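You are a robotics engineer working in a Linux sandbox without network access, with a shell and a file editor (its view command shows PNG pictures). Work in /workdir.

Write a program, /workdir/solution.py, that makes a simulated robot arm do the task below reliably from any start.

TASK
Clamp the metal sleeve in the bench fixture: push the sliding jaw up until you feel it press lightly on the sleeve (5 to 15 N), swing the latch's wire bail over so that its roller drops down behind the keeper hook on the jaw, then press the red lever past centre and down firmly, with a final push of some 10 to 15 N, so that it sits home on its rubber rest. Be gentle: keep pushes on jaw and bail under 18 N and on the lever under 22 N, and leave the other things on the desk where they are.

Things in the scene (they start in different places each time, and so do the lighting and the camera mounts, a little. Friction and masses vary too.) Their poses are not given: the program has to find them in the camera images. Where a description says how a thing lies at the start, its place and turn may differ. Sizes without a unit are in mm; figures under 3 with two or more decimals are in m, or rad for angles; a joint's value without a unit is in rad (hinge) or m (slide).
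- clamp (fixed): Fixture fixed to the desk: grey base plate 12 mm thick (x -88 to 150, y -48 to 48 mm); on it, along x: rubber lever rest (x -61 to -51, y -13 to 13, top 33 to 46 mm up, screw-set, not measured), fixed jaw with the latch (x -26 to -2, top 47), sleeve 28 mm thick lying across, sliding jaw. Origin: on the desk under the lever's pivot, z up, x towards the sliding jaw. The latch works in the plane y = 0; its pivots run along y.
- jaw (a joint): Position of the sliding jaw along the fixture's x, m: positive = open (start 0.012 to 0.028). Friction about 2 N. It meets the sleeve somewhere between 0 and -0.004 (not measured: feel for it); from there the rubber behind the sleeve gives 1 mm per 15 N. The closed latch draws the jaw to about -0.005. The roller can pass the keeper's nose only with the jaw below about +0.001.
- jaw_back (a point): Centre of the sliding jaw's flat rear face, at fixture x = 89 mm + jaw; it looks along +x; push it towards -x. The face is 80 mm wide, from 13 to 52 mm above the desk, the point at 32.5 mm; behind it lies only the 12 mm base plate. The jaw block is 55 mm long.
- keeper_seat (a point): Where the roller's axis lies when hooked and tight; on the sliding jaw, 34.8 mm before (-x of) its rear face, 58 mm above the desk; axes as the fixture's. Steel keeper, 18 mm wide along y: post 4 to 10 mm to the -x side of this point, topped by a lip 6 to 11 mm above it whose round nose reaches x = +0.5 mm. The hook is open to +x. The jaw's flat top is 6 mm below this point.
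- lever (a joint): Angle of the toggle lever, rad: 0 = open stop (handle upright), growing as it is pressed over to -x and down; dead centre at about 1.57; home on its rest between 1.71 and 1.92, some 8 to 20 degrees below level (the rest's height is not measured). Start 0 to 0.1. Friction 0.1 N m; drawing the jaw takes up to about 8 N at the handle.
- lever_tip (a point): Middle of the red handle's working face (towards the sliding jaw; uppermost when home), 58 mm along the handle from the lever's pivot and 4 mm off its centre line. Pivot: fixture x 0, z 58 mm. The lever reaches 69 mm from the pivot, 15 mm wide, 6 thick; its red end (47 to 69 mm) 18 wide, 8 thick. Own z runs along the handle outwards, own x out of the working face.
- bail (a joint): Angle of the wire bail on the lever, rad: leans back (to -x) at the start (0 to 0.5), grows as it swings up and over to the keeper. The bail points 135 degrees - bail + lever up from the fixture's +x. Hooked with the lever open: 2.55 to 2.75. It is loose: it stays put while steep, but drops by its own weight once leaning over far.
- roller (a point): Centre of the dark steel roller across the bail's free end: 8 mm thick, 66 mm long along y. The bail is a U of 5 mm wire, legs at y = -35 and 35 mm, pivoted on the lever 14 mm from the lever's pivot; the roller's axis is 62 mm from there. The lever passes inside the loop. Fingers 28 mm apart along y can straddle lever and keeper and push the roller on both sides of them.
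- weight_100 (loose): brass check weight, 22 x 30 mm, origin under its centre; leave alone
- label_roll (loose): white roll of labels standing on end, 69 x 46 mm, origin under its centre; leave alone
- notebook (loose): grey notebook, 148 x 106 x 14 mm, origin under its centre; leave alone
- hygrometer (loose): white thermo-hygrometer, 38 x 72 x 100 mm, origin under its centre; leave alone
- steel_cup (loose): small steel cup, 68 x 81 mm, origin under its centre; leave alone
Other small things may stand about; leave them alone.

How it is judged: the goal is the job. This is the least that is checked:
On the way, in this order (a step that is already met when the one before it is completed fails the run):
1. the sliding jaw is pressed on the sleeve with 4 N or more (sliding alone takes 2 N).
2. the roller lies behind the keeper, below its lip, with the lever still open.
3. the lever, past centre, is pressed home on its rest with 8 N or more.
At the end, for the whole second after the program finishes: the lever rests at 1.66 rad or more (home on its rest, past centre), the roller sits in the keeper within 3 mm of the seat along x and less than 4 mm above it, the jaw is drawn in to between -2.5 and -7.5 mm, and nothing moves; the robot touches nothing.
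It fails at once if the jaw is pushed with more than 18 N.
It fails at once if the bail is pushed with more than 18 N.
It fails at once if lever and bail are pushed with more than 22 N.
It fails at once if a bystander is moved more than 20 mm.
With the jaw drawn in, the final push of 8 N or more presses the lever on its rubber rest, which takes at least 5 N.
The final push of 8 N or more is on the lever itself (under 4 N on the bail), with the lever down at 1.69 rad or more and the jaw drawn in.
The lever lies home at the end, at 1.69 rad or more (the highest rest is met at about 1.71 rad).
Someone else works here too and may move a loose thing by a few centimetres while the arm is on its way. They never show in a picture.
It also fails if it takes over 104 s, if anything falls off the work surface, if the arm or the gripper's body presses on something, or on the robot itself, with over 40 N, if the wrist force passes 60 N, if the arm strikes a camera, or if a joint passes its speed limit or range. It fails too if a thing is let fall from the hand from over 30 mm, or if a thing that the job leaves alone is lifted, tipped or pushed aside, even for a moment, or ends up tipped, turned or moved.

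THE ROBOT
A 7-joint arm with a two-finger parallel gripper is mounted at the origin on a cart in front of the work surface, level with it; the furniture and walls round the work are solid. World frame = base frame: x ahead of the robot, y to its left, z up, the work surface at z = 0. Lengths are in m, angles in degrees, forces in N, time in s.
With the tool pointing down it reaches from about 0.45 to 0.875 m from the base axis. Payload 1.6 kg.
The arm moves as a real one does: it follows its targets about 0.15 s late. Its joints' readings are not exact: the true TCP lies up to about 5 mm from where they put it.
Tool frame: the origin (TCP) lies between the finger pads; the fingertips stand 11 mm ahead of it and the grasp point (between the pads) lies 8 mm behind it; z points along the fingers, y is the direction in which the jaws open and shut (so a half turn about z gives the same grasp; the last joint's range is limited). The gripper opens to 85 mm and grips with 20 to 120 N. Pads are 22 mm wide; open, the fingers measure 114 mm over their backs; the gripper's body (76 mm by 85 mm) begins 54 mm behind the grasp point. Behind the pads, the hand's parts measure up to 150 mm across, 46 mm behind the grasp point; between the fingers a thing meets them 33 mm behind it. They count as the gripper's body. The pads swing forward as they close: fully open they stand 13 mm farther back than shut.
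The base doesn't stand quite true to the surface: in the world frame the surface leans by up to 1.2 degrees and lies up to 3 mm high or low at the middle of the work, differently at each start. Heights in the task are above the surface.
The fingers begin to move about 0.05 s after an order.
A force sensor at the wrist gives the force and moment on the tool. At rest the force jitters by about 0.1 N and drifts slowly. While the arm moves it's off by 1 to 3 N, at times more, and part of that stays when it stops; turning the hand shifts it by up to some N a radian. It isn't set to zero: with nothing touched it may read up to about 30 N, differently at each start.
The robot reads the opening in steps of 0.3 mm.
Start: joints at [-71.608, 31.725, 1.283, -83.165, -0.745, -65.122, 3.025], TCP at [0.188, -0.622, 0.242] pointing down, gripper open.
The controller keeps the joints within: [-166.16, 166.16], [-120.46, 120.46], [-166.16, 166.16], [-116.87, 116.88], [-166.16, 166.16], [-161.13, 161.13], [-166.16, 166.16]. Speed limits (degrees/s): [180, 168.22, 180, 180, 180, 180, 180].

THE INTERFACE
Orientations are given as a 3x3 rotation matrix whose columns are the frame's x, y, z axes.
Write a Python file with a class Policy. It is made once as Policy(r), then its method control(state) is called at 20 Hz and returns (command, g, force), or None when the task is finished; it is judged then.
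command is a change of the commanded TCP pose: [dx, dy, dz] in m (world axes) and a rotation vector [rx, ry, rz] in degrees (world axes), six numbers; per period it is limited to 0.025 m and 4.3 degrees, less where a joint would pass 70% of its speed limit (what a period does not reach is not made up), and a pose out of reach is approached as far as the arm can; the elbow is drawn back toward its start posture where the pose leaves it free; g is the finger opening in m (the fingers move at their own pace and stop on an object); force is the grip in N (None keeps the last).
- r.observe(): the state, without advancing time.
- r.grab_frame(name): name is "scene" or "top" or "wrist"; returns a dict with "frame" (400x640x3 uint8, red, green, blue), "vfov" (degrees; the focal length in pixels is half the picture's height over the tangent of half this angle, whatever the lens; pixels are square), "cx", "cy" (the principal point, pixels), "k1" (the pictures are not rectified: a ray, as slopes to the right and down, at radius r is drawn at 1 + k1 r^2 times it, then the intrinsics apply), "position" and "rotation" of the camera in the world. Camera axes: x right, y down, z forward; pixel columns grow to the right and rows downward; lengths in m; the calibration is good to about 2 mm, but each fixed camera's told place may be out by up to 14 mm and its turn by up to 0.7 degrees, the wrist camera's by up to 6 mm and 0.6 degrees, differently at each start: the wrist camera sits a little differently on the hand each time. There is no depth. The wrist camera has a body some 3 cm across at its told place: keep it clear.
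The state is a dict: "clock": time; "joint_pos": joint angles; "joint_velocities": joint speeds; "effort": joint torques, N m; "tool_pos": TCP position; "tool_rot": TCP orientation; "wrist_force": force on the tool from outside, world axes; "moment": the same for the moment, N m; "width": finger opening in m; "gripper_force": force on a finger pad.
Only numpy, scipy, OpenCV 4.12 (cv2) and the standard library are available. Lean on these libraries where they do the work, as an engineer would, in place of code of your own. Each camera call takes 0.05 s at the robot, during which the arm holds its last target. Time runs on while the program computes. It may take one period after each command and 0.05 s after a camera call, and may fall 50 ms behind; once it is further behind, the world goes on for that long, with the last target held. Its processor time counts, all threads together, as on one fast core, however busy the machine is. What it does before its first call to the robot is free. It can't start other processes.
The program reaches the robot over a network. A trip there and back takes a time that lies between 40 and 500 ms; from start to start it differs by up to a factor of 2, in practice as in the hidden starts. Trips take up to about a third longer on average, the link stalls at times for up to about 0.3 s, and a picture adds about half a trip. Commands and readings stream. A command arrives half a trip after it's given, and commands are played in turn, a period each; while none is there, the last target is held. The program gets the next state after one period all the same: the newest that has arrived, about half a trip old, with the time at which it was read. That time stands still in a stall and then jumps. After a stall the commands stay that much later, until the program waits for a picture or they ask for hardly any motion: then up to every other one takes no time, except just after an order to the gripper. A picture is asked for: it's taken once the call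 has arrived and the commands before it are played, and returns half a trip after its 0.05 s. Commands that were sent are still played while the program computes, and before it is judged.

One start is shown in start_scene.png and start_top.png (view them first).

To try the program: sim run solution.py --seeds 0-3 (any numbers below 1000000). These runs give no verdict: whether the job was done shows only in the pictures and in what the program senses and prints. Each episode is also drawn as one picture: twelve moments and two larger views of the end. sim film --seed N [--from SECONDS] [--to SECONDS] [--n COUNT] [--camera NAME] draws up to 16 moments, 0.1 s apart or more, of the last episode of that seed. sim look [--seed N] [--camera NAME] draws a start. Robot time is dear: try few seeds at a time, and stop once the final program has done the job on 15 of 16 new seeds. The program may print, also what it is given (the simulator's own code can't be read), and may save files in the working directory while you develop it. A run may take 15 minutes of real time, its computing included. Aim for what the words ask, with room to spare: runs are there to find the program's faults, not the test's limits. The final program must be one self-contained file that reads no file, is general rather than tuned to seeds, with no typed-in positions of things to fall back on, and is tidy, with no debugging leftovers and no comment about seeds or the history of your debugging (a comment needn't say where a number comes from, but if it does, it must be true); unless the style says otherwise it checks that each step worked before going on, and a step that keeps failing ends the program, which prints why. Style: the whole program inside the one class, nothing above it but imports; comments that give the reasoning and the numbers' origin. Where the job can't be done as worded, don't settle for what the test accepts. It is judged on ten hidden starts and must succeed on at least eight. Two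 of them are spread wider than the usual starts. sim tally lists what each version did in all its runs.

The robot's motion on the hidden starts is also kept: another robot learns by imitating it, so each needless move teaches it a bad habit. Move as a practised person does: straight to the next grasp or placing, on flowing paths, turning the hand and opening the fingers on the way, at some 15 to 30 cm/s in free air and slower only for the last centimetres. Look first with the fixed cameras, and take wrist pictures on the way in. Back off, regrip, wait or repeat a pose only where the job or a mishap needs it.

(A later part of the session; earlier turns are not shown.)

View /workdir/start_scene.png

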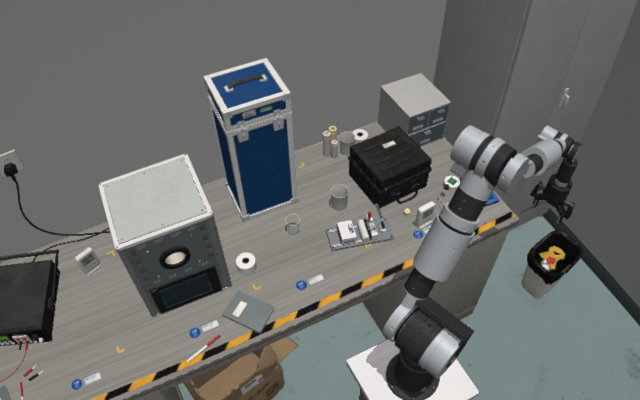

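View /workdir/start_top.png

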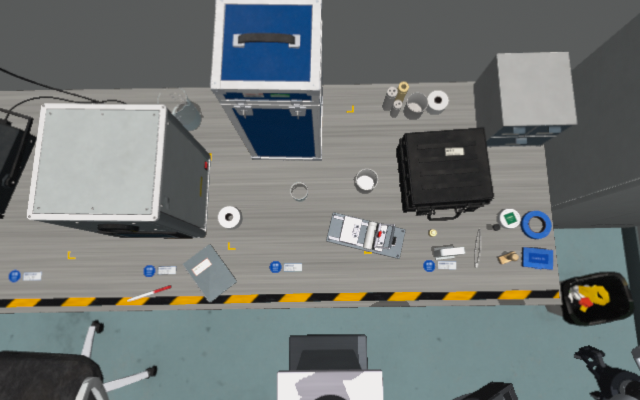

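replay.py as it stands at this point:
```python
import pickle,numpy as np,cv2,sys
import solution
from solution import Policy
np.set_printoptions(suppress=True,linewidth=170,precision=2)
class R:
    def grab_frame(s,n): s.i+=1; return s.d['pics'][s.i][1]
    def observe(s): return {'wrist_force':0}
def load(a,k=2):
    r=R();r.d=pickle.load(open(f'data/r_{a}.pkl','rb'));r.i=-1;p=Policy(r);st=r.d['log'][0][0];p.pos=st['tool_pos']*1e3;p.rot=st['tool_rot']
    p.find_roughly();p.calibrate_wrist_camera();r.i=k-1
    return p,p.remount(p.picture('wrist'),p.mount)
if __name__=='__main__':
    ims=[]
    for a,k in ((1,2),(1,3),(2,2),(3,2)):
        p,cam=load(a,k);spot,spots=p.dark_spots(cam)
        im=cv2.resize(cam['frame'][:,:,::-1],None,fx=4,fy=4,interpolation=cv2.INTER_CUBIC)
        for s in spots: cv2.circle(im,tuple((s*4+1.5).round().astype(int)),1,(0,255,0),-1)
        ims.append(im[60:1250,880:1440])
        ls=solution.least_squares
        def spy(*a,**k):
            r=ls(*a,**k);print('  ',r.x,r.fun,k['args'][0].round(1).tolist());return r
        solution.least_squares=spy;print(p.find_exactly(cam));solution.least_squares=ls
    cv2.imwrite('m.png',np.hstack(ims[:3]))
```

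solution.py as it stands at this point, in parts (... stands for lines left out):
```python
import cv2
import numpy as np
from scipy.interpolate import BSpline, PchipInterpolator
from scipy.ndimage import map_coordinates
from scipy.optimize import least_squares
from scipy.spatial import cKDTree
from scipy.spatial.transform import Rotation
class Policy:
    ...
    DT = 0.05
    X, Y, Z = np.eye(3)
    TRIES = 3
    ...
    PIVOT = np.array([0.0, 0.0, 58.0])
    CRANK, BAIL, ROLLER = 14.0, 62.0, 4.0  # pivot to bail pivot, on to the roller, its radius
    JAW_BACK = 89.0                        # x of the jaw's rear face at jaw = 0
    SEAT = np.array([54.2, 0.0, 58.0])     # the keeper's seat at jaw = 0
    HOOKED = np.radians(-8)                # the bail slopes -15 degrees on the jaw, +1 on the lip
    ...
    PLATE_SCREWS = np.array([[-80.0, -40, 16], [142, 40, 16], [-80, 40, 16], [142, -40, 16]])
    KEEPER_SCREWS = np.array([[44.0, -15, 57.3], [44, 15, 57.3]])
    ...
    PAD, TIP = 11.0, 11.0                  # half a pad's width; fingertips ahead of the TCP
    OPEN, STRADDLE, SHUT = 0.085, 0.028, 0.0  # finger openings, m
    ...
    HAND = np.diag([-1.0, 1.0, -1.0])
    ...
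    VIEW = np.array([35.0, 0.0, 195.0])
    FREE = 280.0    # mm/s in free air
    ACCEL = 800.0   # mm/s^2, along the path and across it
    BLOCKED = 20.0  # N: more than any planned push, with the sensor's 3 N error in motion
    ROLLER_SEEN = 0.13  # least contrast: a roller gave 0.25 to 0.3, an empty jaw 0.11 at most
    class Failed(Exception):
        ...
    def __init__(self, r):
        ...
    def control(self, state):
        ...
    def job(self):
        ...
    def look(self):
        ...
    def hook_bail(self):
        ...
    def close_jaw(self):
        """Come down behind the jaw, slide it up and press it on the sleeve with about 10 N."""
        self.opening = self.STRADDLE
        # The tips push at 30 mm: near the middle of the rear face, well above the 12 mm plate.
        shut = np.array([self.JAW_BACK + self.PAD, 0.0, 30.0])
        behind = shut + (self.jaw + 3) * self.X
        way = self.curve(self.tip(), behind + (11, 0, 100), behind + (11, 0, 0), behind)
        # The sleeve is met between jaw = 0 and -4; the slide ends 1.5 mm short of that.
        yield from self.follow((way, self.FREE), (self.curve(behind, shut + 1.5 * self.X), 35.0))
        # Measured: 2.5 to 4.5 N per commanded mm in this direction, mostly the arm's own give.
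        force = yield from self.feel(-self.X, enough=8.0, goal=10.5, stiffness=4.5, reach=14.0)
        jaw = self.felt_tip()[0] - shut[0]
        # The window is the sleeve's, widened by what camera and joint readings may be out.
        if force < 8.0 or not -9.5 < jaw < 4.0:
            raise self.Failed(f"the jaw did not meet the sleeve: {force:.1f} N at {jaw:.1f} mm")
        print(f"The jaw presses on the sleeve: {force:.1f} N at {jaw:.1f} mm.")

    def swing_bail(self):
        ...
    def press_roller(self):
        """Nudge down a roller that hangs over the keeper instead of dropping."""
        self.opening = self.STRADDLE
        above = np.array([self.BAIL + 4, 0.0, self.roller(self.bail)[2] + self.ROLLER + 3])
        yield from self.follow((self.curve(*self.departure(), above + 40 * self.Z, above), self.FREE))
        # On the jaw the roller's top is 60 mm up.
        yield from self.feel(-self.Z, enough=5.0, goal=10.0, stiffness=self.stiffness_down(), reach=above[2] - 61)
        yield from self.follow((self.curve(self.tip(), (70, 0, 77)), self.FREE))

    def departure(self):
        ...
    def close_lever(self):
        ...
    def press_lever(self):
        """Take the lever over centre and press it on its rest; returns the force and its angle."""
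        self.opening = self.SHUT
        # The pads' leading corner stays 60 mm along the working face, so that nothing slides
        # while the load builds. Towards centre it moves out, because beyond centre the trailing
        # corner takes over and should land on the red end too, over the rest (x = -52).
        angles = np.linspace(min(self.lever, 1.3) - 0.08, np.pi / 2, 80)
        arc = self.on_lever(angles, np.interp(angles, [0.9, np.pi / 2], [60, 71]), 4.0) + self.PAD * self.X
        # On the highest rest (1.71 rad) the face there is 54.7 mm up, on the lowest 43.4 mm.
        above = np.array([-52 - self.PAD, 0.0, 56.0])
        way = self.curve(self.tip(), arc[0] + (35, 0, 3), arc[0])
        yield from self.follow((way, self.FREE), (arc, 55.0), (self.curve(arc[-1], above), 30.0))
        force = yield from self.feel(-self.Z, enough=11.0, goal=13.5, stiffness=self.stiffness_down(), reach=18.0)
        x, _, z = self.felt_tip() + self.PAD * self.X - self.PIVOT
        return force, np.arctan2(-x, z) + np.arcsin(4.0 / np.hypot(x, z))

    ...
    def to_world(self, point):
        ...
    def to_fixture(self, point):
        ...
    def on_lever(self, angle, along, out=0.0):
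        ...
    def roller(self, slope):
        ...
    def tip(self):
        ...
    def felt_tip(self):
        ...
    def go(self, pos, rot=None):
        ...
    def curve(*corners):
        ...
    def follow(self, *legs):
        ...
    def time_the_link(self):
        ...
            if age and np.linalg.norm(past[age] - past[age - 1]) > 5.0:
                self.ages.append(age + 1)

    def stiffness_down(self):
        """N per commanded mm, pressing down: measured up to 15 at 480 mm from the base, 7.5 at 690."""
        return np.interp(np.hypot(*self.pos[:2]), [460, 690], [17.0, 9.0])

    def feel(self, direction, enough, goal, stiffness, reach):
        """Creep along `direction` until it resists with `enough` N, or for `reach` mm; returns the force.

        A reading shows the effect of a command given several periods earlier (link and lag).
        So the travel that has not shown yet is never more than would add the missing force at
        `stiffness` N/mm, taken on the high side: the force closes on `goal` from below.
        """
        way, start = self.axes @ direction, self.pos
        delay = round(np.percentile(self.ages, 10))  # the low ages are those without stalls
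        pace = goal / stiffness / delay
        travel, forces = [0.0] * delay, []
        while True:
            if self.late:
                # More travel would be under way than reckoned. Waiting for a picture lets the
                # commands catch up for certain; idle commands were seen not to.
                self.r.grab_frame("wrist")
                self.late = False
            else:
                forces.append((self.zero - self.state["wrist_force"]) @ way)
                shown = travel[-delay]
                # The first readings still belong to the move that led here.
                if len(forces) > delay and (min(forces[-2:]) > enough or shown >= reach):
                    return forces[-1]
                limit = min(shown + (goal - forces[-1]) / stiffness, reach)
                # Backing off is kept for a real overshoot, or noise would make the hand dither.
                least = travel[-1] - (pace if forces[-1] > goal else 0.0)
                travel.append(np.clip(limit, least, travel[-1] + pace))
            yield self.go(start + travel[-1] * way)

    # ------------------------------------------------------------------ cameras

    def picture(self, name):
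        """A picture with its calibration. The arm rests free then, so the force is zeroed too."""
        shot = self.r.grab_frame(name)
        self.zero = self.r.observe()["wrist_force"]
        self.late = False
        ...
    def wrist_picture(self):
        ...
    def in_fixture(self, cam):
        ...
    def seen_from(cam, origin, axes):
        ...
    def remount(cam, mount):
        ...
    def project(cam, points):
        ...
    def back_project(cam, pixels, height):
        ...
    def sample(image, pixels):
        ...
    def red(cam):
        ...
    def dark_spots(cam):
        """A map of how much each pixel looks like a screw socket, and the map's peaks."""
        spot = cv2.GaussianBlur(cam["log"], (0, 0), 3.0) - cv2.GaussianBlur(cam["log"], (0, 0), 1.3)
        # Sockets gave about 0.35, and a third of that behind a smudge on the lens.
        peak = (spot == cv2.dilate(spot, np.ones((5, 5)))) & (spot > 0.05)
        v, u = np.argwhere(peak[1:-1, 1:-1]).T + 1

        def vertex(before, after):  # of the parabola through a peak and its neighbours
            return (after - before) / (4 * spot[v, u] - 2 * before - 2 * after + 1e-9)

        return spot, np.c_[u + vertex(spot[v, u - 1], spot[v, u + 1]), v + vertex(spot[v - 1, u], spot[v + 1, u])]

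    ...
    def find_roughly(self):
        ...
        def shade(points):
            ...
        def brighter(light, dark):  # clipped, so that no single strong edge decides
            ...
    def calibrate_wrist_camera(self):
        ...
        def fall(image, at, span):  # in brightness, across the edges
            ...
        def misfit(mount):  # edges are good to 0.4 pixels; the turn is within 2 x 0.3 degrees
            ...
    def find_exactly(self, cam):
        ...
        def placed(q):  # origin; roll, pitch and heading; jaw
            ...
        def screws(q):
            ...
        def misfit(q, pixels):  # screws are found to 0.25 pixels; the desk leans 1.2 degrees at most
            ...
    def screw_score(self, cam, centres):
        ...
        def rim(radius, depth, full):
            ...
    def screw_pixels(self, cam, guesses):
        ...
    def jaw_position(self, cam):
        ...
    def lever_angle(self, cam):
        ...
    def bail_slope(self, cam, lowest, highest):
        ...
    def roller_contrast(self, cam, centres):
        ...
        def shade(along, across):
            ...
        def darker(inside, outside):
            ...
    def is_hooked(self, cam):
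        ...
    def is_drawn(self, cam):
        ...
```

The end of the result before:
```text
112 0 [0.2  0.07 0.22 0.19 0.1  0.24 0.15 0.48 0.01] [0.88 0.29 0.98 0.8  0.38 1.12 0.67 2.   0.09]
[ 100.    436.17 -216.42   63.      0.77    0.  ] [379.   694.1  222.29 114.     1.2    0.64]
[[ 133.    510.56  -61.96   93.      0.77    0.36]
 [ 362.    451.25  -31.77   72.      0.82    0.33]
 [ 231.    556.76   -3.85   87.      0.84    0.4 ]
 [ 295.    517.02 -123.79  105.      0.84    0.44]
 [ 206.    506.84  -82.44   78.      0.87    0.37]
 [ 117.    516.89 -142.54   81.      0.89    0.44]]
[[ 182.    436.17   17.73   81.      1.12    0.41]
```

```bash
cd /workdir; sim run solution.py --seeds 2000,2001 | grep -v drawn; sim run solution.py --seeds 3000-3007 | grep -v drawn
```

```text
seed 2000: ran (21.44 s, 0.12 s of it while the program computed)
  peaks (forces smoothed over 0.04 s; joint_speed as a share of its limit): {'wrist_N': 12.67, 'joint_speed': 0.18}
  printed:
    The jaw presses on the sleeve: 8.7 N at -1.0 mm.
    The lever is home: 12.1 N at 1.94 rad.
    Done: the sleeve is clamped.
seed 2001: ran (17.76 s, 0.12 s of it while the program computed)
  peaks (forces smoothed over 0.04 s; joint_speed as a share of its limit): {'wrist_N': 19.07, 'joint_speed': 0.28}
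  printed:
    The jaw presses on the sleeve: 8.9 N at -3.4 mm.
    The lever is home: 13.2 N at 1.71 rad.
    Done: the sleeve is clamped.
2 run
seed 3000: ran (20.33 s, 0.26 s of it while the program computed)
  peaks (forces smoothed over 0.04 s; joint_speed as a share of its limit): {'wrist_N': 13.9, 'joint_speed': 0.25}
  printed:
    The jaw presses on the sleeve: 8.7 N at -3.0 mm.
    The lever is home: 11.8 N at 1.86 rad.
    Done: the sleeve is clamped.
seed 3001: ran (20.78 s, 0.12 s of it while the program computed)
  peaks (forces smoothed over 0.04 s; joint_speed as a share of its limit): {'wrist_N': 12.36, 'joint_speed': 0.16}
  printed:
    The jaw presses on the sleeve: 8.9 N at -3.9 mm.
    The lever is home: 11.6 N at 1.86 rad.
    Done: the sleeve is clamped.
seed 3002: ran (21.1 s, 0.05 s of it while the program computed)
  peaks (forces smoothed over 0.04 s; joint_speed as a share of its limit): {'wrist_N': 12.05, 'joint_speed': 0.22}
  printed:
    The jaw presses on the sleeve: 8.4 N at -4.6 mm.
    The lever is home: 12.0 N at 1.87 rad.
    Done: the sleeve is clamped.
seed 3003: ran (21.19 s, 0.23 s of it while the program computed)
  peaks (forces smoothed over 0.04 s; joint_speed as a share of its limit): {'wrist_N': 12.36, 'joint_speed': 0.17}
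  printed:
    The jaw presses on the sleeve: 8.9 N at -4.5 mm.
    The lever is home: 11.6 N at 1.92 rad.
    Done: the sleeve is clamped.
seed 3004: ran (18.91 s, 0.13 s of it while the program computed)
  peaks (forces smoothed over 0.04 s; joint_speed as a share of its limit): {'wrist_N': 12.14, 'joint_speed': 0.2}
  printed:
    The jaw presses on the sleeve: 8.1 N at -3.2 mm.
    The lever is home: 11.9 N at 1.75 rad.
    Done: the sleeve is clamped.
seed 3005: ran (21.77 s, 0.06 s of it while the program computed)
  peaks (forces smoothed over 0.04 s; joint_speed as a share of its limit): {'wrist_N': 11.94, 'joint_speed': 0.18}
  printed:
    The jaw presses on the sleeve: 8.4 N at -1.7 mm.
    The lever is home: 11.2 N at 1.93 rad.
    Done: the sleeve is clamped.
seed 3006: ran (20.6 s, 0.13 s of it while the program computed)
  peaks (forces smoothed over 0.04 s; joint_speed as a share of its limit): {'wrist_N': 12.12, 'joint_speed': 0.22}
  printed:
    The jaw presses on the sleeve: 8.6 N at -6.2 mm.
    The lever is home: 11.6 N at 1.85 rad.
    Done: the sleeve is clamped.
seed 3007: ran (21.22 s, 0.18 s of it while the program computed)
  peaks (forces smoothed over 0.04 s; joint_speed as a share of its limit): {'wrist_N': 12.28, 'joint_speed': 0.21}
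  printed:
    The jaw presses on the sleeve: 8.5 N at -2.5 mm.
    The lever is home: 11.8 N at 1.89 rad.
    Done: the sleeve is clamped.
8 run
```

```bash
cd /workdir; cat solution.py devtail.py > dev.py; sim run dev.py --seeds 2001 | grep -E "peaks|log|feel"; python3 - <<'E'
import pickle,numpy as np
np.set_printoptions(suppress=True,linewidth=190,formatter={'float':'{:8.2f}'.format})
d=pickle.load(open('data/r_18.pkl','rb'));L=d['log'];o,A=d['origin'],d['axes']
for st,p,R,n,z in L:
    if 13.1<st['clock']<15.9: print('%.2f'%st['clock'],np.r_[((p+11*R[:,2]-o)@A)[2],((st['tool_pos']*1e3+11*st['tool_rot'][:,2]-o)@A)[2],((st['wrist_force']-z)@A)[2]],st['joint_pos'][1:4],st['effort'][1:4],n[-9:])
E
```

```text
  peaks (forces smoothed over 0.04 s; joint_speed as a share of its limit): {'wrist_N': 19.07, 'joint_speed': 0.28}
      feel 8.9 N tip [96.6 -0.1 30.9] cmd [95.  0. 30.] t 5.3-6.7 delay 6.0
      feel 13.2 N tip [-63.6  -0.   54.4] cmd [-63.  -0.  53.] t 13.4-15.2 delay 6.0
    log 18 j4 min -117 j7 max 75
13.12 [   62.19    88.77     1.75] [   34.74   -13.62  -105.92] [  -33.26    -3.21    11.69] er/follow
13.18 [   60.80    86.75     2.09] [   34.96   -13.51  -105.85] [  -33.14    -3.09    11.49] er/follow
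13.22 [   59.47    84.69     2.05] [   35.19   -13.39  -105.79] [  -33.04    -3.07    11.32] er/follow
13.28 [   58.15    82.58     1.74] [   35.43   -13.28  -105.74] [  -33.07    -2.85    11.11] er/follow
13.32 [   56.82    80.40     1.72] [   35.66   -13.17  -105.69] [  -33.19    -2.64    10.85] er/follow
13.38 [   56.00    78.15     1.83] [   35.90   -13.05  -105.65] [  -33.35    -2.50    10.65] er/follow
13.43 [   56.00    75.81     1.26] [   36.14   -12.94  -105.62] [  -33.55    -2.33    10.47] feel/feel
13.95 [   55.84    57.26    -0.01] [   37.94   -11.93  -105.60] [  -38.97    -1.82     9.22] feel/feel
14.00 [   55.68    57.02     0.03] [   37.96   -11.91  -105.60] [  -37.89    -1.63     9.17] feel/feel
14.05 [   55.53    56.99    -0.13] [   37.96   -11.90  -105.60] [  -37.28    -1.46     9.09] feel/feel
14.10 [   55.37    56.98    -0.06] [   37.96   -11.89  -105.60] [  -37.79    -1.15     8.94] feel/feel
14.15 [   55.21    56.94    -0.23] [   37.96   -11.87  -105.60] [  -37.88    -1.14     8.63] feel/feel
14.20 [   55.05    56.89    -0.23] [   37.96   -11.84  -105.60] [  -37.82    -1.27     8.18] feel/feel
14.25 [   54.89    56.82    -0.06] [   37.96   -11.80  -105.60] [  -37.66    -1.35     7.68] feel/feel
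14.30 [   54.74    56.75    -0.07] [   37.96   -11.76  -105.60] [  -37.43    -1.37     7.13] feel/feel
14.35 [   54.58    56.68    -0.18] [   37.96   -11.71  -105.60] [  -37.15    -1.37     6.46] feel/feel
14.40 [   54.42    56.58    -0.02] [   37.96   -11.67  -105.61] [  -36.86    -1.38     6.41] feel/feel
14.45 [   54.26    56.42    -0.04] [   37.96   -11.63  -105.63] [  -36.47    -1.42     6.45] feel/feel
14.50 [   54.11    56.24     0.09] [   37.96   -11.59  -105.66] [  -36.02    -1.43     6.52] feel/feel
14.55 [   53.95    56.06    -0.05] [   37.96   -11.54  -105.68] [  -35.51    -1.38     6.56] feel/feel
14.60 [   53.79    55.90     0.08] [   37.96   -11.50  -105.70] [  -35.25    -1.36     6.59] feel/feel
14.65 [   53.63    55.69     0.04] [   37.97   -11.46  -105.73] [  -35.70    -1.37     6.54] feel/feel
14.70 [   53.48    55.46    -0.04] [   37.98   -11.42  -105.74] [  -36.07    -1.38     6.61] feel/feel
14.75 [   53.32    55.23    -0.04] [   37.99   -11.38  -105.76] [  -36.22    -1.36     6.58] feel/feel
14.80 [   53.16    55.01    -0.35] [   38.00   -11.34  -105.78] [  -36.24    -1.38     6.59] feel/feel
14.85 [   53.00    54.83    -0.11] [   38.00   -11.31  -105.79] [  -36.22    -1.38     6.57] feel/feel
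14.90 [   53.00    54.71     2.40] [   38.00   -11.27  -105.80] [  -35.48    -1.24     6.23] feel/feel
14.95 [   52.99    54.65     4.38] [   38.00   -11.23  -105.80] [  -35.08    -1.09     5.93] feel/feel
15.00 [   52.99    54.59     6.89] [   38.00   -11.20  -105.81] [  -34.55    -0.97     5.66] feel/feel
15.05 [   52.99    54.53     9.06] [   38.00   -11.17  -105.81] [  -34.32    -0.82     5.44] feel/feel
15.10 [   52.99    54.48    11.27] [   38.00   -11.13  -105.82] [  -34.51    -0.67     5.15] feel/feel
15.15 [   53.98    54.44    13.20] [   38.00   -11.10  -105.82] [  -35.00    -0.60     4.95] er/follow
15.20 [   56.86    54.40    15.17] [   38.00   -11.07  -105.82] [  -35.52    -0.50     4.79] er/follow
15.25 [   61.66    54.36    17.29] [   38.00   -11.05  -105.82] [  -36.11    -0.37     4.62] er/follow
15.30 [   68.27    54.33    18.92] [   38.00   -11.02  -105.82] [  -36.77    -0.27     4.47] er/follow
15.35 [   76.47    54.36    17.31] [   37.99   -10.99  -105.83] [  -38.80    -0.46     4.78] er/follow
15.40 [   85.61    54.56     7.37] [   37.95   -10.96  -105.85] [  -45.79    -1.17     6.09] er/follow
15.45 [   94.47    55.29    -0.70] [   37.87   -10.95  -105.86] [  -56.85    -2.37     7.39] er/follow
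15.50 [  102.94    57.32    -1.07] [   37.65   -10.95  -105.87] [  -63.99    -5.25     9.03] er/follow
15.55 [  110.61    61.28    -1.12] [   37.24   -10.98  -105.87] [  -66.47    -7.18    10.39] er/follow
15.60 [  116.98    67.49    -1.27] [   36.61   -11.11  -105.87] [  -65.10    -6.72    10.15] er/follow
15.65 [  122.30    75.75    -0.70] [   35.77   -11.33  -105.87] [  -59.87    -5.59     7.09] er/follow
15.70 [  126.41    85.24     0.27] [   34.79   -11.60  -105.92] [  -51.82    -4.64     4.77] er/follow
15.75 [  129.42    94.58     0.32] [   33.72   -11.87  -106.14] [  -45.98    -4.46     4.90] er/follow
15.80 [  131.61   103.19    -1.10] [   32.64   -12.15  -106.54] [  -41.05    -4.42     5.66] er/follow
15.85 [  133.17   110.89    -0.00] [   31.59   -12.41  -107.05] [  -36.99    -4.46     6.28] er/follow
```

```bash
cd /workdir; python3 - <<'E'
s=open('solution.py').read()
def rep(a,b):
    global s
    assert s.count(a)==1,a
    s=s.replace(a,b)
a=s.index('    def feel(self');b=s.index('    # ------------------------------------------------------------------ cameras')
s=s[:a]+'''    def feel(self, direction, touch, enough, goal, stiffness, reach):
        """Creep along `direction` until it resists with `enough` N, or for `reach` mm; returns the force.

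        A reading shows the effect of a command given several periods earlier (link and lag).
        So the travel that has not shown yet is never more than would add the missing force at
        `stiffness` N/mm, taken on the high side: the force closes on `goal` from below. From
        `touch` N on, the arm is left to settle before each further step.
        """
        way, start = self.axes @ direction, self.pos
        delay = round(np.percentile(self.ages, 10))  # the low ages are those without stalls
        pace = goal / stiffness / delay
        travel = [0.0] * delay

        def force():
            return (self.zero - self.state["wrist_force"]) @ way

        while True:
            arrived = len(travel) > 2 * delay  # until then the readings show the move that led here
            if arrived and (force() > touch or travel[-delay] >= reach):
                self.settle()
                if force() > enough or travel[-1] >= reach:
                    self.settle()  # the push is held for a moment, and read once it is steady
                    return force()
                travel += [min(travel[-1] + (goal - force()) / stiffness, reach)] * delay
            else:
                if self.late:  # more travel would be under way than reckoned
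                    self.settle()
                limit = min(travel[-delay] + (goal - force()) / stiffness, reach)
                travel.append(np.clip(limit, travel[-1], travel[-1] + pace))
            yield self.go(start + travel[-1] * way)

    def settle(self):
        """Wait, by asking for a picture, until every command is played, and read the state anew.

        Idle commands will not do: with each one the controller draws the elbow back a little,
        which was seen to add 2 N a period to a press while the shoulder stuck in its friction.
        """
        self.r.grab_frame("wrist")
        self.state, self.late = self.r.observe(), False

'''+s[b:]
rep("self.feel(-self.X, enough=8.0,","self.feel(-self.X, touch=4.0, enough=8.0,")
rep("if force < 8.0 or","if force < 7.0 or")
rep('''        yield from self.feel(-self.Z, enough=5.0, goal=10.0, stiffness=self.stiffness_down(), reach=above[2] - 61)''','''        yield from self.feel(-self.Z, touch=2.0, enough=5.0, goal=10.0,
                             stiffness=self.stiffness_down(), reach=above[2] - 61)''')
rep('''self.feel(-self.Z, enough=11.0, goal=13.5, stiffness=self.stiffness_down(), reach=18.0)''','''self.feel(-self.Z, touch=2.0, enough=11.0, goal=13.5,
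                                     stiffness=self.stiffness_down(), reach=18.0)''')
rep('''        force = yield from self.feel(-self.X,''','''        # Sliding alone takes 2 N, so only twice that counts as touching the sleeve.
        force = yield from self.feel(-self.X,''')
open('solution.py','w').write(s)
E
cat solution.py devtail.py > dev.py; sim run dev.py --seeds 2001,1001,210 | grep -v drawn
```

```text
seed 2001: ran (18.17 s, 0.17 s of it while the program computed)
  peaks (forces smoothed over 0.04 s; joint_speed as a share of its limit): {'wrist_N': 12.9, 'joint_speed': 0.28}
  printed:
    exact True [500.6 -71.8  -3. ] moved [ -7. -17.  -3.] [  1.    0.6 110.8] mount [ 2.4 -2.  -0.7  0.2  0.2 -0.4]
      jaw 13.8 lever 0.04 bail 139 0.3
      feel 9.1 N tip [96.5 -0.1 30.9] cmd [95.1  0.  30. ] t 5.3-6.9 delay 6.0
    The jaw presses on the sleeve: 9.1 N at -3.5 mm.
      hooked True jaw -2.4 slope -14.0 contrast 0.30
      feel 12.7 N tip [-63.6  -0.   54.5] cmd [-63.    0.   53.1] t 13.7-15.5 delay 6.0
      lever angle 1.71
    The lever is home: 12.7 N at 1.71 rad.
    Done: the sleeve is clamped.
    log 19 j4 min -117 j7 max 75
seed 1001: ran (23.38 s, 0.15 s of it while the program computed)
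  peaks (forces smoothed over 0.04 s; joint_speed as a share of its limit): {'wrist_N': 14.08, 'joint_speed': 0.44}
  printed:
    exact True [ 462.2 -131.7   -1.7] moved [-2. 12. -2.] [  0.6  -0.7 106.1] mount [-4.3 -0.3 -1.4  0.2 -0.1  0. ]
      jaw 23.7 lever 0.03 bail 123 0.3
      feel 8.8 N tip [94.3  0.1 30. ] cmd [92.2  0.  30. ] t 5.5-7.9 delay 7.0
    The jaw presses on the sleeve: 8.8 N at -5.7 mm.
      hooked True jaw -4.8 slope -15.5 contrast 0.30
      feel 13.6 N tip [-63.1  -0.1  42.9] cmd [-63.   -0.   42.1] t 14.4-20.7 delay 7.0
      lever angle 1.93
    The lever is home: 13.6 N at 1.93 rad.
    Done: the sleeve is clamped.
    log 21 j4 min -117 j7 max 67
seed 210: ran (20.03 s, 0.15 s of it while the program computed)
  peaks (forces smoothed over 0.04 s; joint_speed as a share of its limit): {'wrist_N': 13.1, 'joint_speed': 0.16}
  printed:
    exact True [ 653.8 -104.3   -2.8] moved [-4. 24. -3.] [ 0.4  0.1 94.9] mount [-4.8 -2.7 -1.4 -0.5  0.1  0.2]
      jaw 26.8 lever 0.07 bail 119 0.3
      feel 9.7 N tip [94.2 -0.3 30.9] cmd [91.9  0.  30. ] t 6.0-8.2 delay 10.0
    The jaw presses on the sleeve: 9.7 N at -5.8 mm.
      hooked True jaw -4.0 slope -16.5 contrast 0.30
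      feel 12.4 N tip [-63.6  -0.2  46.7] cmd [-63.   -0.   44.4] t 14.5-17.4 delay 10.0
      lever angle 1.86
    The lever is home: 12.4 N at 1.86 rad.
    Done: the sleeve is clamped.
    log 20 j4 min -93 j7 max 92
3 run
```

```bash
cd /workdir; python3 - <<'E'
import pickle,numpy as np
for k in (19,20,21):
    d=pickle.load(open(f'data/r_{k}.pkl','rb'));L=d['log'];A=d['axes']
    for name,ax,th in (('close_jaw/feel',0,3.5),('press_lever/feel',2,1)):
        I=[i for i,l in enumerate(L) if name in l[3]];F=[(l[0]['wrist_force']-l[4])@A for l in L]
        print(k,name,' '.join('%.2f:%.0f(%.0f)'%(L[i][0]['clock'],F[i][ax],np.linalg.norm(F[i])) for i in range(I[0]+10,I[-1]+10) if F[i][ax]>th))
E
sed -n 278,345p solution.py; sim run solution.py --seeds 4000-4007 | grep -v "drawn,"
```

```text
19 close_jaw/feel 6.27:4(6) 6.53:7(9) 6.98:9(11) 7.03:9(11) 7.08:9(11) 7.13:9(11) 7.18:4(5)
19 press_lever/feel 15.09:2(3) 15.56:13(13) 15.61:13(13) 15.66:13(13) 15.71:13(13) 15.76:6(6)
20 close_jaw/feel 7.25:4(5) 7.29:4(5) 7.55:6(7) 7.80:8(9) 8.23:10(10) 8.28:10(10) 8.33:10(10) 8.38:10(11) 8.43:6(7)
20 press_lever/feel 16.82:4(4) 17.07:9(9) 17.50:12(13) 17.54:12(13) 17.60:12(13) 17.64:12(13) 17.70:9(10)
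21 close_jaw/feel 7.08:4(4) 7.13:4(5) 7.44:7(8) 7.99:9(10) 8.04:9(10) 8.09:9(10) 8.14:9(10) 8.19:8(10)
21 press_lever/feel 19.90:2(2) 20.21:12(12) 20.76:14(14) 20.81:14(14) 20.86:14(14) 20.91:14(14) 20.96:10(11)

    def time_the_link(self):
        """While moving fast, note how many periods ago the position now read was commanded."""
        past = np.array(self.sent[:-31:-1])
        if len(past) > 10:
            age = np.linalg.norm(past - 1e3 * self.state["tool_pos"], axis=1).argmin()
            if age and np.linalg.norm(past[age] - past[age - 1]) > 5.0:
                self.ages.append(age + 1)

    def stiffness_down(self):
        """N per commanded mm, pressing down: measured up to 15 at 480 mm from the base, 7.5 at 690."""
        return np.interp(np.hypot(*self.pos[:2]), [460, 690], [17.0, 9.0])

    def feel(self, direction, touch, enough, goal, stiffness, reach):
        """Creep along `direction` until it resists with `enough` N, or for `reach` mm; returns the force.

        A reading shows the effect of a command given several periods earlier (link and lag).
        So the travel that has not shown yet is never more than would add the missing force at
        `stiffness` N/mm, taken on the high side: the force closes on `goal` from below. From
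        `touch` N on, the arm is left to settle before each further step.
        """
        way, start = self.axes @ direction, self.pos
        delay = round(np.percentile(self.ages, 10))  # the low ages are those without stalls
        pace = goal / stiffness / delay
        travel = [0.0] * delay

        def force():
            return (self.zero - self.state["wrist_force"]) @ way

        while True:
            arrived = len(travel) > 2 * delay  # until then the readings show the move that led here
            if arrived and (force() > touch or travel[-delay] >= reach):
                self.settle()
                if force() > enough or travel[-1] >= reach:
                    self.settle()  # the push is held for a moment, and read once it is steady
                    return force()
                travel += [min(travel[-1] + (goal - force()) / stiffness, reach)] * delay
            else:
                if self.late:  # more travel would be under way than reckoned
                    self.settle()
                limit = min(travel[-delay] + (goal - force()) / stiffness, reach)
                travel.append(np.clip(limit, travel[-1], travel[-1] + pace))
            yield self.go(start + travel[-1] * way)

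    def settle(self):
        """Wait, by asking for a picture, until every command is played, and read the state anew.

        Idle commands will not do: with each one the controller draws the elbow back a little,
        which was seen to add 2 N a period to a press while the shoulder stuck in its friction.
        """
        self.r.grab_frame("wrist")
        self.state, self.late = self.r.observe(), False

    # ------------------------------------------------------------------ cameras

    def picture(self, name):
        """A picture with its calibration. The arm rests free then, so the force is zeroed too."""
        shot = self.r.grab_frame(name)
        self.zero = self.r.observe()["wrist_force"]
        self.late = False
        grey = shot["frame"].astype(np.float32).mean(axis=2)
        # In the logarithm a contrast is the same in light and in shadow.
        return dict(frame=shot["frame"], grey=grey, log=np.log(grey + 10), k1=shot["k1"],
                    position=1e3 * np.asarray(shot["position"]), rotation=np.asarray(shot["rotation"]),
                    centre=np.array([shot["cx"], shot["cy"]]),
                    focal=len(grey) / 2 / np.tan(np.radians(shot["vfov"]) / 2))

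    def wrist_picture(self):
seed 4000: ran (22.4 s, 0.14 s of it while the program computed)
  peaks (forces smoothed over 0.04 s; joint_speed as a share of its limit): {'wrist_N': 12.53, 'joint_speed': 0.23}
  printed:
    The jaw presses on the sleeve: 8.7 N at -4.3 mm.
    The lever is home: 12.3 N at 1.92 rad.
    Done: the sleeve is clamped.
seed 4001: ran (18.66 s, 0.17 s of it while the program computed)
  peaks (forces smoothed over 0.04 s; joint_speed as a share of its limit): {'wrist_N': 12.35, 'joint_speed': 0.27}
  printed:
    The jaw presses on the sleeve: 9.8 N at -3.3 mm.
    The lever is home: 12.6 N at 1.74 rad.
    Done: the sleeve is clamped.
seed 4002: ran (20.48 s, 0.14 s of it while the program computed)
  peaks (forces smoothed over 0.04 s; joint_speed as a share of its limit): {'wrist_N': 12.17, 'joint_speed': 0.24}
  printed:
    The jaw presses on the sleeve: 8.6 N at -5.3 mm.
    The lever is home: 12.0 N at 1.83 rad.
    Done: the sleeve is clamped.
seed 4003: ran (18.54 s, 0.07 s of it while the program computed)
  peaks (forces smoothed over 0.04 s; joint_speed as a share of its limit): {'wrist_N': 14.04, 'joint_speed': 0.21}
  printed:
    The jaw presses on the sleeve: 8.2 N at -1.6 mm.
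    The lever is home: 14.1 N at 1.79 rad.
    Done: the sleeve is clamped.
seed 4004: ran (21.45 s, 0.06 s of it while the program computed)
  peaks (forces smoothed over 0.04 s; joint_speed as a share of its limit): {'wrist_N': 12.98, 'joint_speed': 0.24}
  printed:
    The jaw presses on the sleeve: 8.9 N at -5.0 mm.
    The lever is home: 12.2 N at 1.84 rad.
    Done: the sleeve is clamped.
seed 4005: ran (19.92 s, 0.26 s of it while the program computed)
  peaks (forces smoothed over 0.04 s; joint_speed as a share of its limit): {'wrist_N': 12.62, 'joint_speed': 0.17}
  printed:
    The jaw presses on the sleeve: 8.6 N at -2.2 mm.
    The lever is home: 12.3 N at 1.89 rad.
    Done: the sleeve is clamped.
seed 4006: ran (20.77 s, 0.11 s of it while the program computed)
  peaks (forces smoothed over 0.04 s; joint_speed as a share of its limit): {'wrist_N': 12.6, 'joint_speed': 0.22}
  printed:
    The jaw presses on the sleeve: 9.0 N at -1.3 mm.
    The lever is home: 12.0 N at 1.88 rad.
    Done: the sleeve is clamped.
seed 4007: ran (24.19 s, 0.17 s of it while the program computed)
  peaks (forces smoothed over 0.04 s; joint_speed as a share of its limit): {'wrist_N': 12.5, 'joint_speed': 0.26}
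  printed:
    The jaw presses on the sleeve: 8.8 N at -4.5 mm.
    The lever is home: 12.3 N at 1.90 rad.
    Done: the sleeve is clamped.
8 run
```

```bash
cd /workdir; sim run solution.py --seeds 4008-4015 | grep -v "drawn,"; python3 - <<'E'
import cv2,glob,os,numpy as np
from replay import *
p,cam=load(16);print('hazy sockets',p.dark_spots(cam)[0][205:211,319:325].max())
ims=[]
for s in range(4000,4016):
    f=max(glob.glob(f'pics/film_*_{s}.png'),key=os.path.getmtime);im=cv2.imread(f)
    ims.append(np.hstack([im[675:1005,170:380],cv2.resize(im[795:1035,760:1100],(280,330))]))
cv2.imwrite('m.png',np.vstack([np.hstack(ims[i:i+4]) for i in range(0,16,4)]))
E
sim tally | tail -30
```

View /workdir/m.png

```text
seed 4008: ran (20.63 s, 0.29 s of it while the program computed)
  peaks (forces smoothed over 0.04 s; joint_speed as a share of its limit): {'wrist_N': 12.65, 'joint_speed': 0.19}
  printed:
    The jaw presses on the sleeve: 8.4 N at -2.4 mm.
    The lever is home: 12.0 N at 1.82 rad.
    Done: the sleeve is clamped.
seed 4009: ran (20.34 s, 0.2 s of it while the program computed)
  peaks (forces smoothed over 0.04 s; joint_speed as a share of its limit): {'wrist_N': 13.97, 'joint_speed': 0.22}
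  printed:
    The jaw presses on the sleeve: 10.0 N at -2.8 mm.
    The lever is home: 12.4 N at 1.84 rad.
    Done: the sleeve is clamped.
seed 4010: ran (22.7 s, 0.27 s of it while the program computed)
  peaks (forces smoothed over 0.04 s; joint_speed as a share of its limit): {'wrist_N': 13.77, 'joint_speed': 0.37}
  printed:
    The jaw presses on the sleeve: 9.4 N at -4.3 mm.
    The lever is home: 12.6 N at 1.86 rad.
    Done: the sleeve is clamped.
seed 4011: ran (18.9 s, 0.11 s of it while the program computed)
  peaks (forces smoothed over 0.04 s; joint_speed as a share of its limit): {'wrist_N': 14.11, 'joint_speed': 0.32}
  printed:
    The jaw presses on the sleeve: 10.0 N at -1.0 mm.
    The lever is home: 12.8 N at 1.78 rad.
    Done: the sleeve is clamped.
seed 4012: ran (22.27 s, 0.12 s of it while the program computed)
  peaks (forces smoothed over 0.04 s; joint_speed as a share of its limit): {'wrist_N': 12.38, 'joint_speed': 0.23}
  printed:
    The jaw presses on the sleeve: 9.1 N at -1.0 mm.
    The lever is home: 12.1 N at 1.87 rad.
    Done: the sleeve is clamped.
seed 4013: ran (18.37 s)
  peaks (forces smoothed over 0.04 s; joint_speed as a share of its limit): {'wrist_N': 14.64, 'joint_speed': 0.2}
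  printed:
    The jaw presses on the sleeve: 8.9 N at -1.2 mm.
    The lever is home: 14.0 N at 1.85 rad.
    Done: the sleeve is clamped.
seed 4014: ran (18.23 s, 0.07 s of it while the program computed)
  peaks (forces smoothed over 0.04 s; joint_speed as a share of its limit): {'wrist_N': 14.32, 'joint_speed': 0.18}
  printed:
    The jaw presses on the sleeve: 8.8 N at -2.9 mm.
    The lever is home: 14.1 N at 1.75 rad.
    Done: the sleeve is clamped.
seed 4015: ran (18.84 s, 0.12 s of it while the program computed)
  peaks (forces smoothed over 0.04 s; joint_speed as a share of its limit): {'wrist_N': 14.69, 'joint_speed': 0.19}
  printed:
    The jaw presses on the sleeve: 9.7 N at -5.6 mm.
    The lever is home: 13.8 N at 1.76 rad.
    Done: the sleeve is clamped.
8 run
hazy sockets 0.081820965
versions 1-4: 11 runs
version 5, dev.py: 4 runs, on seeds 3,111,123,134; peak wrist force 13 N, highest fall 0 mm, largest shift of a thing to be left alone 0 mm
version 6, dev.py: 1 runs, on seeds 190; peak wrist force 12 N, highest fall 0 mm, largest shift of a thing to be left alone 0 mm
version 7, dev.py: 1 runs, on seeds 141; peak wrist force 13 N, highest fall 0 mm, largest shift of a thing to be left alone 0 mm
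version 8, dev.py: 5 runs, on seeds 133,156,183,210,214; peak wrist force 14 N, highest fall 0 mm, largest shift of a thing to be left alone 0 mm
version 9, solution.py: 4 runs, on seeds 1000-1003; peak wrist force 22 N, highest fall 0 mm, largest shift of a thing to be left alone 0 mm
version 10, dev.py: 1 runs, on seeds 1001; peak wrist force 16 N, highest fall 0 mm, largest shift of a thing to be left alone 0 mm
version 11, solution.py: 8 runs, on seeds 1001,2000-2006; peak wrist force 19 N, highest fall 0 mm, largest shift of a thing to be left alone 0 mm
version 12, dev.py: 2 runs, on seeds 2000-2001; peak wrist force 19 N, highest fall 0 mm, largest shift of a thing to be left alone 0 mm
version 13, solution.py: 10 runs, on seeds 2000-2001,3000-3007; peak wrist force 19 N, highest fall 0 mm, largest shift of a thing to be left alone 0 mm
version 14, dev.py: 1 runs, on seeds 2001; peak wrist force 19 N, highest fall 0 mm, largest shift of a thing to be left alone 0 mm
version 15, dev.py: 3 runs, on seeds 210,1001,2001; peak wrist force 14 N, highest fall 0 mm, largest shift of a thing to be left alone 0 mm
version 16, solution.py as it stands: 16 runs, on seeds 4000-4015; peak wrist force 15 N, highest fall 0 mm, largest shift of a thing to be left alone 0 mm
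```

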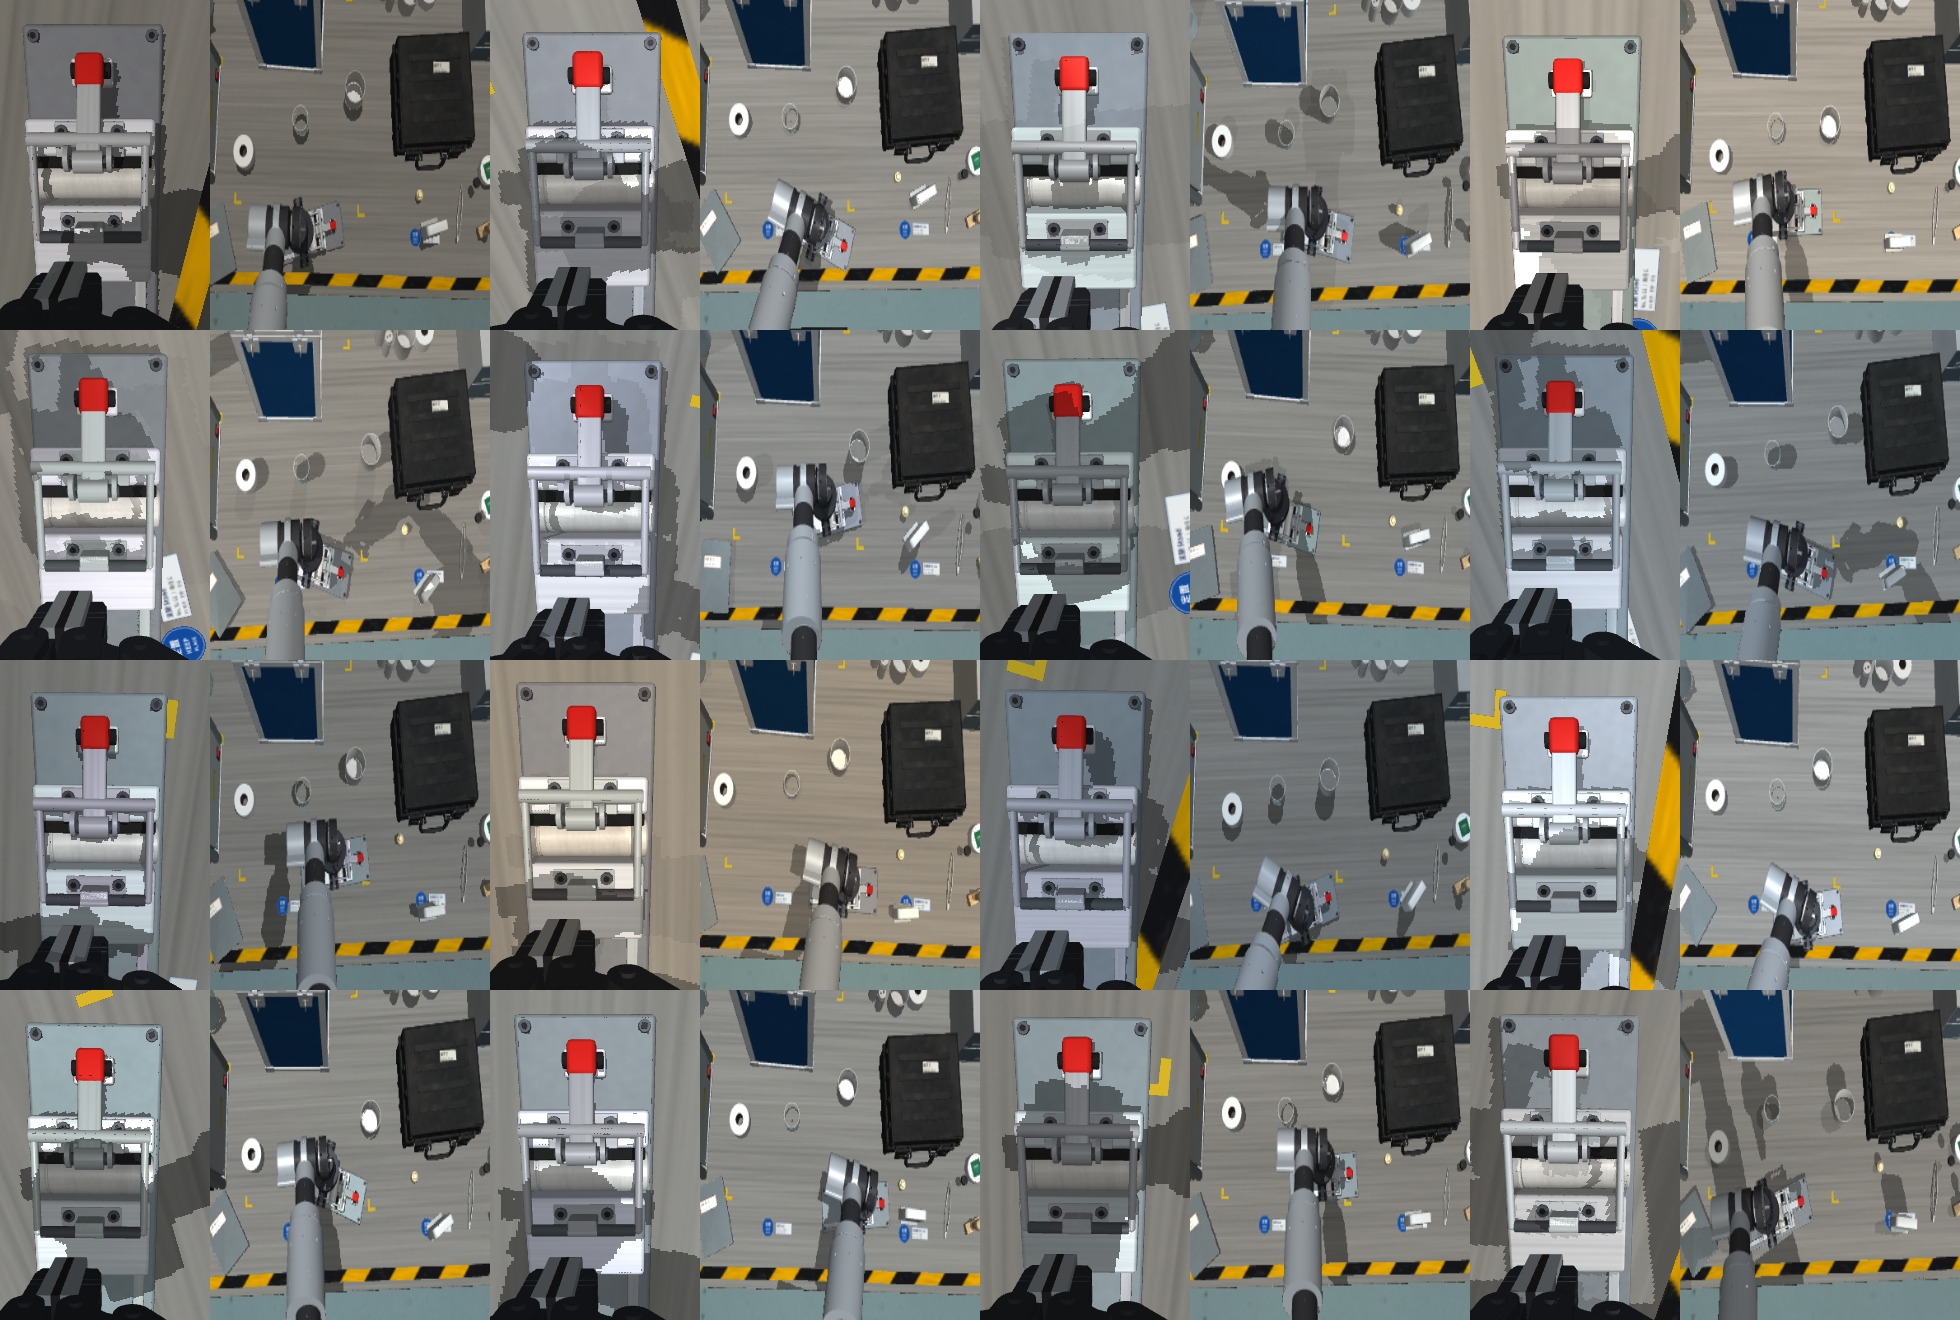

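```bash
cd /workdir; cp solution.py /tmp/tested.py; sed -i 's/# Sockets gave about 0.35, and a third of that behind a smudge on the lens./# Sockets gave about 0.35, and 0.08 behind a smudge on the lens./' solution.py; diff /tmp/tested.py solution.py; python3 -c "
import ast;print('same code:',ast.dump(ast.parse(open('solution.py').read()))==ast.dump(ast.parse(open('/tmp/tested.py').read())))"; grep -n -i -E "seed|open\(|pickle|debug" solution.py; wc -l solution.py
```

```text
391c391
<         # Sockets gave about 0.35, and a third of that behind a smudge on the lens.
---
>         # Sockets gave about 0.35, and 0.08 behind a smudge on the lens.
same code: True
591 solution.py
```

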